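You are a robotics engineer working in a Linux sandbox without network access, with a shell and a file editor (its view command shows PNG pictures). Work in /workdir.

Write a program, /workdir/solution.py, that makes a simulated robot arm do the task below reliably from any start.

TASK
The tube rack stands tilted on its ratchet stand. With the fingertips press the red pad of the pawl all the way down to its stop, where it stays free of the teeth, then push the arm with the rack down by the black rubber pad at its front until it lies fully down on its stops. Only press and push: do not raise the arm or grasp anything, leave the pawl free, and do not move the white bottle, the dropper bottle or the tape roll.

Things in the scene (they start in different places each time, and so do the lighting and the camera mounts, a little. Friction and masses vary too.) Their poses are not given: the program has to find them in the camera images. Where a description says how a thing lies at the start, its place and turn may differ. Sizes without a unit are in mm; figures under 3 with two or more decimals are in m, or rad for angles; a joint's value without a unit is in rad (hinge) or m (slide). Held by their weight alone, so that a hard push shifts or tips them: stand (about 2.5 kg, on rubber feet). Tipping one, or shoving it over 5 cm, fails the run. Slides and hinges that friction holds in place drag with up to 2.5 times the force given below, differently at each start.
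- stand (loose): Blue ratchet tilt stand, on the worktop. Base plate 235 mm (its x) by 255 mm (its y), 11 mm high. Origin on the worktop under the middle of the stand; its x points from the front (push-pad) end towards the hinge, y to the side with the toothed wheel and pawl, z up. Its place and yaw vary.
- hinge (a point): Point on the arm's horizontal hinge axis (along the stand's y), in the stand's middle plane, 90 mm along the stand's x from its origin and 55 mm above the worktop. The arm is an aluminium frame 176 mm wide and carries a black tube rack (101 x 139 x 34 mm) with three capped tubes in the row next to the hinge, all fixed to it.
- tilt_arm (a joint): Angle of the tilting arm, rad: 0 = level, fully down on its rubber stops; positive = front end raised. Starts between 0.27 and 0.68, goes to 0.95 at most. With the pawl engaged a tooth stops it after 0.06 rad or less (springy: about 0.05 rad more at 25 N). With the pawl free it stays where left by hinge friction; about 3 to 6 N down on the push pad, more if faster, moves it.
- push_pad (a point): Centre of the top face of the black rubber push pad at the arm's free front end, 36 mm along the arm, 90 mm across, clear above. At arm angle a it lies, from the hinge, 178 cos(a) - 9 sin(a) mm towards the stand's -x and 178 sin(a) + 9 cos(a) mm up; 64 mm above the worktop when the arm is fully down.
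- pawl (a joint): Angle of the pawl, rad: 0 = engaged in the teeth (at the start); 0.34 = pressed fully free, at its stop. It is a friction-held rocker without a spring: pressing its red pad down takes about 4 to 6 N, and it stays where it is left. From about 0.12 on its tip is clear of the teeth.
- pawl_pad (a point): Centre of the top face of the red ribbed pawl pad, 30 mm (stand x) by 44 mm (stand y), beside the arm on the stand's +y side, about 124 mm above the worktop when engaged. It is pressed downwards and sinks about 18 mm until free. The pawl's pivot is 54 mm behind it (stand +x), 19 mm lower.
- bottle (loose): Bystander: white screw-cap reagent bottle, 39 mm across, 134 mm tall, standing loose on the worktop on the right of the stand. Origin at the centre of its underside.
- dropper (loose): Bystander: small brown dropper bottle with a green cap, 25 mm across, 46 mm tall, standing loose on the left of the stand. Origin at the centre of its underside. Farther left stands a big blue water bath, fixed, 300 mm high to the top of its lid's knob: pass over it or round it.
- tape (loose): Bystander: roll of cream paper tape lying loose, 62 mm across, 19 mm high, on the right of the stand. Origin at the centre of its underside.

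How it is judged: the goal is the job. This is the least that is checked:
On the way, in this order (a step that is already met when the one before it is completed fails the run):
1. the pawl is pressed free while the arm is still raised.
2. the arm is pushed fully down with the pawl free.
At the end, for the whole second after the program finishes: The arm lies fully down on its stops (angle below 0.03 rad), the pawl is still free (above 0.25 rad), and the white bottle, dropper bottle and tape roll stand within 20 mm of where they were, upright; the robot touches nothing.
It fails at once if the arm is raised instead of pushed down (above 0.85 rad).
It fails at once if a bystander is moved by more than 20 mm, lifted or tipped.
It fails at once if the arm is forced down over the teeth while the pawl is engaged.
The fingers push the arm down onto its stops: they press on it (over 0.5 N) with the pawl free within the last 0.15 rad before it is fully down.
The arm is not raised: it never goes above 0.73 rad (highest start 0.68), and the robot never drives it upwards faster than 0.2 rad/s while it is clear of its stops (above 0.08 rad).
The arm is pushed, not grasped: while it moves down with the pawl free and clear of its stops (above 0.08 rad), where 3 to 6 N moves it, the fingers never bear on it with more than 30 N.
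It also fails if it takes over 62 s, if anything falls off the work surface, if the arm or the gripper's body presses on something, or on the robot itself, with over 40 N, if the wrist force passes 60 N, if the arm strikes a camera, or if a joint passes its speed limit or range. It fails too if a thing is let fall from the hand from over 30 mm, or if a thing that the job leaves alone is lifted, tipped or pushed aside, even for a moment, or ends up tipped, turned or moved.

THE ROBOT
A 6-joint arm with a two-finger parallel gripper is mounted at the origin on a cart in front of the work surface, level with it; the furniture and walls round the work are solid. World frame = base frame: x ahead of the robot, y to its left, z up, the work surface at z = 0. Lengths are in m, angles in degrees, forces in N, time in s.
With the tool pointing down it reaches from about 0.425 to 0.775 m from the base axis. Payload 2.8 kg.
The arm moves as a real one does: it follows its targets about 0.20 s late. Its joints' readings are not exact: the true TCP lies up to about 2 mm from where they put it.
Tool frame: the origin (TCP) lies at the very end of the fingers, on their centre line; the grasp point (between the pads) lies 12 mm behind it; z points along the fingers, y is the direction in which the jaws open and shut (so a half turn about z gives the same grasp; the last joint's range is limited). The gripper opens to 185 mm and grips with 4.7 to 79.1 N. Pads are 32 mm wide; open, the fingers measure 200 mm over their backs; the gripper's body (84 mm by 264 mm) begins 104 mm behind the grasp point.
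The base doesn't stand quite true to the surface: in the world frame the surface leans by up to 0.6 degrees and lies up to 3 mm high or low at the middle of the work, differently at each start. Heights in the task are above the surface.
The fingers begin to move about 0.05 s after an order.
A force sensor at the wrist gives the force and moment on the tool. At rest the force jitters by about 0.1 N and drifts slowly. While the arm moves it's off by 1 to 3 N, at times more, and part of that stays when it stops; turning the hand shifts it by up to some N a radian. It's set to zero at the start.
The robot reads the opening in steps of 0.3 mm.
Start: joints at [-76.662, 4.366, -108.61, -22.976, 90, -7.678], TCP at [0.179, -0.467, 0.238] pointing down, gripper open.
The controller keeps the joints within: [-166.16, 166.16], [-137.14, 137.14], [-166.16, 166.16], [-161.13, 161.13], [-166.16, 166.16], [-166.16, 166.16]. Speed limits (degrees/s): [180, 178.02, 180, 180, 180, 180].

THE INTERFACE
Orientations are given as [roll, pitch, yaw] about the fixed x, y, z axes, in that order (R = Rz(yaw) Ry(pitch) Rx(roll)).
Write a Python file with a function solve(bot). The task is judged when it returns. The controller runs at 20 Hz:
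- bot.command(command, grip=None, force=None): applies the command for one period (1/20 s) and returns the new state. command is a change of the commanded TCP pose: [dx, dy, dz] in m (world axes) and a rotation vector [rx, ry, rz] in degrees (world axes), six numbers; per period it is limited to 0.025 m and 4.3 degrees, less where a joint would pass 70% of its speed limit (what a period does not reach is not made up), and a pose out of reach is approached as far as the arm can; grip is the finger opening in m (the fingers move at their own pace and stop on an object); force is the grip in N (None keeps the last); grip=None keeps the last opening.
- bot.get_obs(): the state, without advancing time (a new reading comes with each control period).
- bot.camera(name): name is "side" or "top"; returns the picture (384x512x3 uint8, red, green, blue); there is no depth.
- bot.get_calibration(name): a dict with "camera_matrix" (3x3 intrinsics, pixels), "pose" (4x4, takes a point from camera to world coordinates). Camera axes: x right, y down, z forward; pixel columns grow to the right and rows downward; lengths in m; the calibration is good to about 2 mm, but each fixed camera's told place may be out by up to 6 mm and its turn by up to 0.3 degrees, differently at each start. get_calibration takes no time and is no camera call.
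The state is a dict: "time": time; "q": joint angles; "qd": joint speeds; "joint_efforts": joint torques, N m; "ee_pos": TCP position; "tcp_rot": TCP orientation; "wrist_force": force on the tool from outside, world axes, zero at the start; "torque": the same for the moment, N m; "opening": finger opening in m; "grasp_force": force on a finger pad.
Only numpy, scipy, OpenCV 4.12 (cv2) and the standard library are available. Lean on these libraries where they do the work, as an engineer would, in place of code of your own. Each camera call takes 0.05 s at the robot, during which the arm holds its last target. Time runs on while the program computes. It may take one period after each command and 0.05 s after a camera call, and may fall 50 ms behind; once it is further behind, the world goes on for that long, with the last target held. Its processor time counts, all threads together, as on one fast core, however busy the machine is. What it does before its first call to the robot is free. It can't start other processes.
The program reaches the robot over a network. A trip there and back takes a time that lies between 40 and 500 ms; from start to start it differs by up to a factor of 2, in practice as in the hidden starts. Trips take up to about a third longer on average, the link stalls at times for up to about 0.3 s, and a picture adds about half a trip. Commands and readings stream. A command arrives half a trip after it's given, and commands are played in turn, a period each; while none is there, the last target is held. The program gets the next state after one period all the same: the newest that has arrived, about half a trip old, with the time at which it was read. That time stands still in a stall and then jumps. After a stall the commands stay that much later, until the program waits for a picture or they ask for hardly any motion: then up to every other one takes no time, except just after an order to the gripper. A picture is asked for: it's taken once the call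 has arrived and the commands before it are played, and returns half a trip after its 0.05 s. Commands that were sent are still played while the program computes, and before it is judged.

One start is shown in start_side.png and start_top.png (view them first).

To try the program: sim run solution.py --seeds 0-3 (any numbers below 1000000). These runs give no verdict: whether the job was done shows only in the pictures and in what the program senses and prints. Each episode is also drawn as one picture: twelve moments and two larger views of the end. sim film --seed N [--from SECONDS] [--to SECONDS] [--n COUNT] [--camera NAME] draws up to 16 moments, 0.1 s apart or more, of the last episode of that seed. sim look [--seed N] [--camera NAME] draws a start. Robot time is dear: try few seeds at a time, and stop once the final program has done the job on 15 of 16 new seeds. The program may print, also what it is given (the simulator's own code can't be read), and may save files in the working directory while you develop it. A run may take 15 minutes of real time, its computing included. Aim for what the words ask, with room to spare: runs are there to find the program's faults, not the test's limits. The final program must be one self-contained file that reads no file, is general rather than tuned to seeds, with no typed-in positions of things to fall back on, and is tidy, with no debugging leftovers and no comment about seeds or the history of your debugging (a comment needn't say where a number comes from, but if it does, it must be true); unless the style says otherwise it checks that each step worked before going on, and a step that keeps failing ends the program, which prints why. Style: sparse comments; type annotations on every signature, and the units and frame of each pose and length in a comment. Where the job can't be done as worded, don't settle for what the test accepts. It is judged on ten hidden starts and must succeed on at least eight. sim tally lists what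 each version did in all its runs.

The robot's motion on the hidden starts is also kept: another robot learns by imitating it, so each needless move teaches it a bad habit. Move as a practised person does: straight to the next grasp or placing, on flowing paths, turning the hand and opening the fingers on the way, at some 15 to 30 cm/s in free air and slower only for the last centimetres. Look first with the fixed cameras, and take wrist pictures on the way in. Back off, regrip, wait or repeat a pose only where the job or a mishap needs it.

View /workdir/start_side.png

View /workdir/start_top.png

```bash
cd /workdir; ls -la; sim --help; sim run --help; sim look --help; sim film --help; python3 -c "import matplotlib; print(matplotlib.__version__)"; nproc
```

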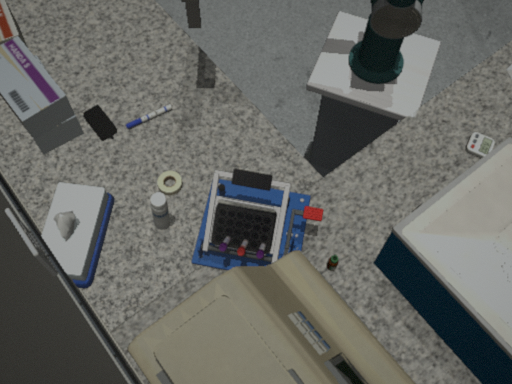

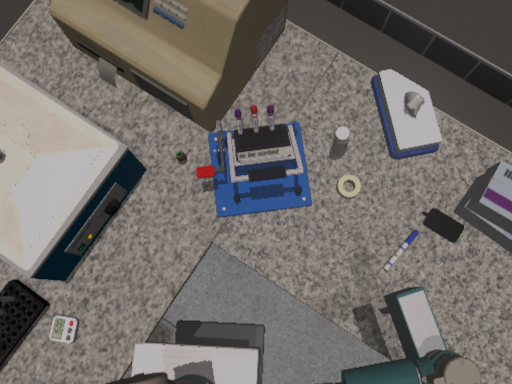

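```text
total 612
drwxr-xr-x  3 agent agent   4096 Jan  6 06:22 .
drwxr-xr-x 23 root  root    4096 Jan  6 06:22 ..
drwxr-xr-x  2 agent agent   4096 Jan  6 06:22 pics
-rw-r--r--  1 agent agent 310462 Jan  1  1970 start_side.png
-rw-r--r--  1 agent agent 299210 Jan  1  1970 start_top.png
usage: sim [-h] {run,look,film,tally} ...

positional arguments:
  {run,look,film,tally}

options:
  -h, --help            show this help message and exit
usage: sim run [-h] [--seeds SEEDS] [--film] program

positional arguments:
  program

options:
  -h, --help     show this help message and exit
  --seeds SEEDS
  --film
usage: sim look [-h] [--seed SEED] [--camera CAMERA]

options:
  -h, --help       show this help message and exit
  --seed SEED
  --camera CAMERA
usage: sim film [-h] [--seed SEED] [--from START] [--to STOP] [--n N]
                [--camera CAMERA]

options:
  -h, --help       show this help message and exit
  --seed SEED
  --from START
  --to STOP
  --n N
  --camera CAMERA
4
Traceback (most recent call last):
  File "<string>", line 1, in <module>
    import matplotlib; print(matplotlib.__version__)
    ^^^^^^^^^^^^^^^^^
ModuleNotFoundError: No module named 'matplotlib'
```

```bash
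cd /workdir; mkdir -p data; cat > probe.py <<'E'
import numpy as np, cv2, os, pickle, time
def solve(bot):
    o=bot.get_obs()
    d={'obs':o}
    for n in ('side','top'):
        d[n]=bot.camera(n); d[n+'_cal']=bot.get_calibration(n)
        print(n,bot.get_obs()['time'], np.round(d[n+'_cal']['camera_matrix'],2).tolist(), np.round(d[n+'_cal']['pose'],4).tolist())
    print(o)
    k=len(os.listdir('/workdir/data'))
    pickle.dump(d,open('/workdir/data/s%d_%d.pkl'%(k,os.getpid()),'wb'))
E
sim run probe.py --seeds 0-1; ls data pics; sim look --seed 2; ls . pics
```

```text
seed 0: ran (1.81 s)
  peaks (forces smoothed over 0.04 s; joint_speed as a share of its limit): {'wrist_N': 0.02, 'joint_speed': 0.0}
  printed:
    side 0.1917 [[572.74, 0.0, 256.85], [0.0, 572.74, 184.84], [0.0, 0.0, 1.0]] [[-0.3481, 0.8319, -0.4322, 1.0951], [0.9374, 0.3094, -0.1596, 0.0509], [0.001, -0.4608, -0.8875, 1.2931], [0.0, 0.0, 0.0, 1.0]]
    top 0.4417 [[529.68, 0.0, 259.77], [0.0, 529.68, 187.91], [0.0, 0.0, 1.0]] [[-0.0045, -0.9786, 0.2055, 0.28], [-1.0, 0.0053, 0.0035, -0.1344], [-0.0045, -0.2055, -0.9786, 1.4126], [0.0, 0.0, 0.0, 1.0]]
    {'time': 0.0, 'q': array([ -76.66275151,    4.39675559, -108.65703524,  -22.94536335,
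             90.00028171,   -7.68053479]), 'qd': array([ 0.07678016, -0.05800408, -0.16163244, -0.06701005, -0.13294876,
            0.00395116]), 'joint_efforts': array([-2.23488868e-02, -2.03354032e+01,  1.81242264e+01, -5.44091005e+00,
           -1.05472597e-02,  1.40782150e-02]), 'ee_pos': array([ 0.17921595, -0.46627301,  0.23772999]), 'tcp_rot': array([-1.79985230e+02,  1.07417086e-01, -6.89822031e+01]), 'wrist_force': array([0., 0., 0.]), 'torque': array([-5.37591137e-05, -7.56407904e-04,  4.57559008e-04]), 'grasp_force': 0.0, 'opening': 0.184704}
seed 1: ran (1.94 s)
  peaks (forces smoothed over 0.04 s; joint_speed as a share of its limit): {'wrist_N': 0.15, 'joint_speed': 0.0}
  printed:
    side 0.2333 [[572.74, 0.0, 256.85], [0.0, 572.74, 184.84], [0.0, 0.0, 1.0]] [[-0.3554, 0.8256, -0.4382, 1.1233], [0.9347, 0.3126, -0.1692, 0.0638], [-0.0027, -0.4697, -0.8828, 1.3076], [0.0, 0.0, 0.0, 1.0]]
    top 0.55 [[529.68, 0.0, 259.77], [0.0, 529.68, 187.91], [0.0, 0.0, 1.0]] [[-0.019, -0.9846, 0.1735, 0.2912], [-0.9998, 0.018, -0.0072, -0.1365], [0.004, -0.1736, -0.9848, 1.4073], [0.0, 0.0, 0.0, 1.0]]
    {'time': 0.0, 'q': array([ -76.66186553,    4.39816964, -108.658398  ,  -22.94654785,
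             90.00037965,   -7.6769627 ]), 'qd': array([-0.0322625 ,  0.02791478, -0.13520773,  0.00856374,  0.19327952,
            0.1367756 ]), 'joint_efforts': array([  0.20034187, -20.48280303,  23.79136804,  -5.43132208,
             0.04519095,   0.03279934]), 'ee_pos': array([ 0.17922268, -0.46626615,  0.23771104]), 'tcp_rot': array([-1.79984926e+02,  1.08982955e-01, -6.89848889e+01]), 'wrist_force': array([0., 0., 0.]), 'torque': array([0.0087672 , 0.00584446, 0.00330358]), 'grasp_force': 0.0, 'opening': 0.184704}
2 run
data:
s0_867.pkl
s1_868.pkl

pics:
picture: /workdir/pics/look_1.png
.:
data
pics
probe.py
start_side.png
start_top.png

pics:
look_1.png
```

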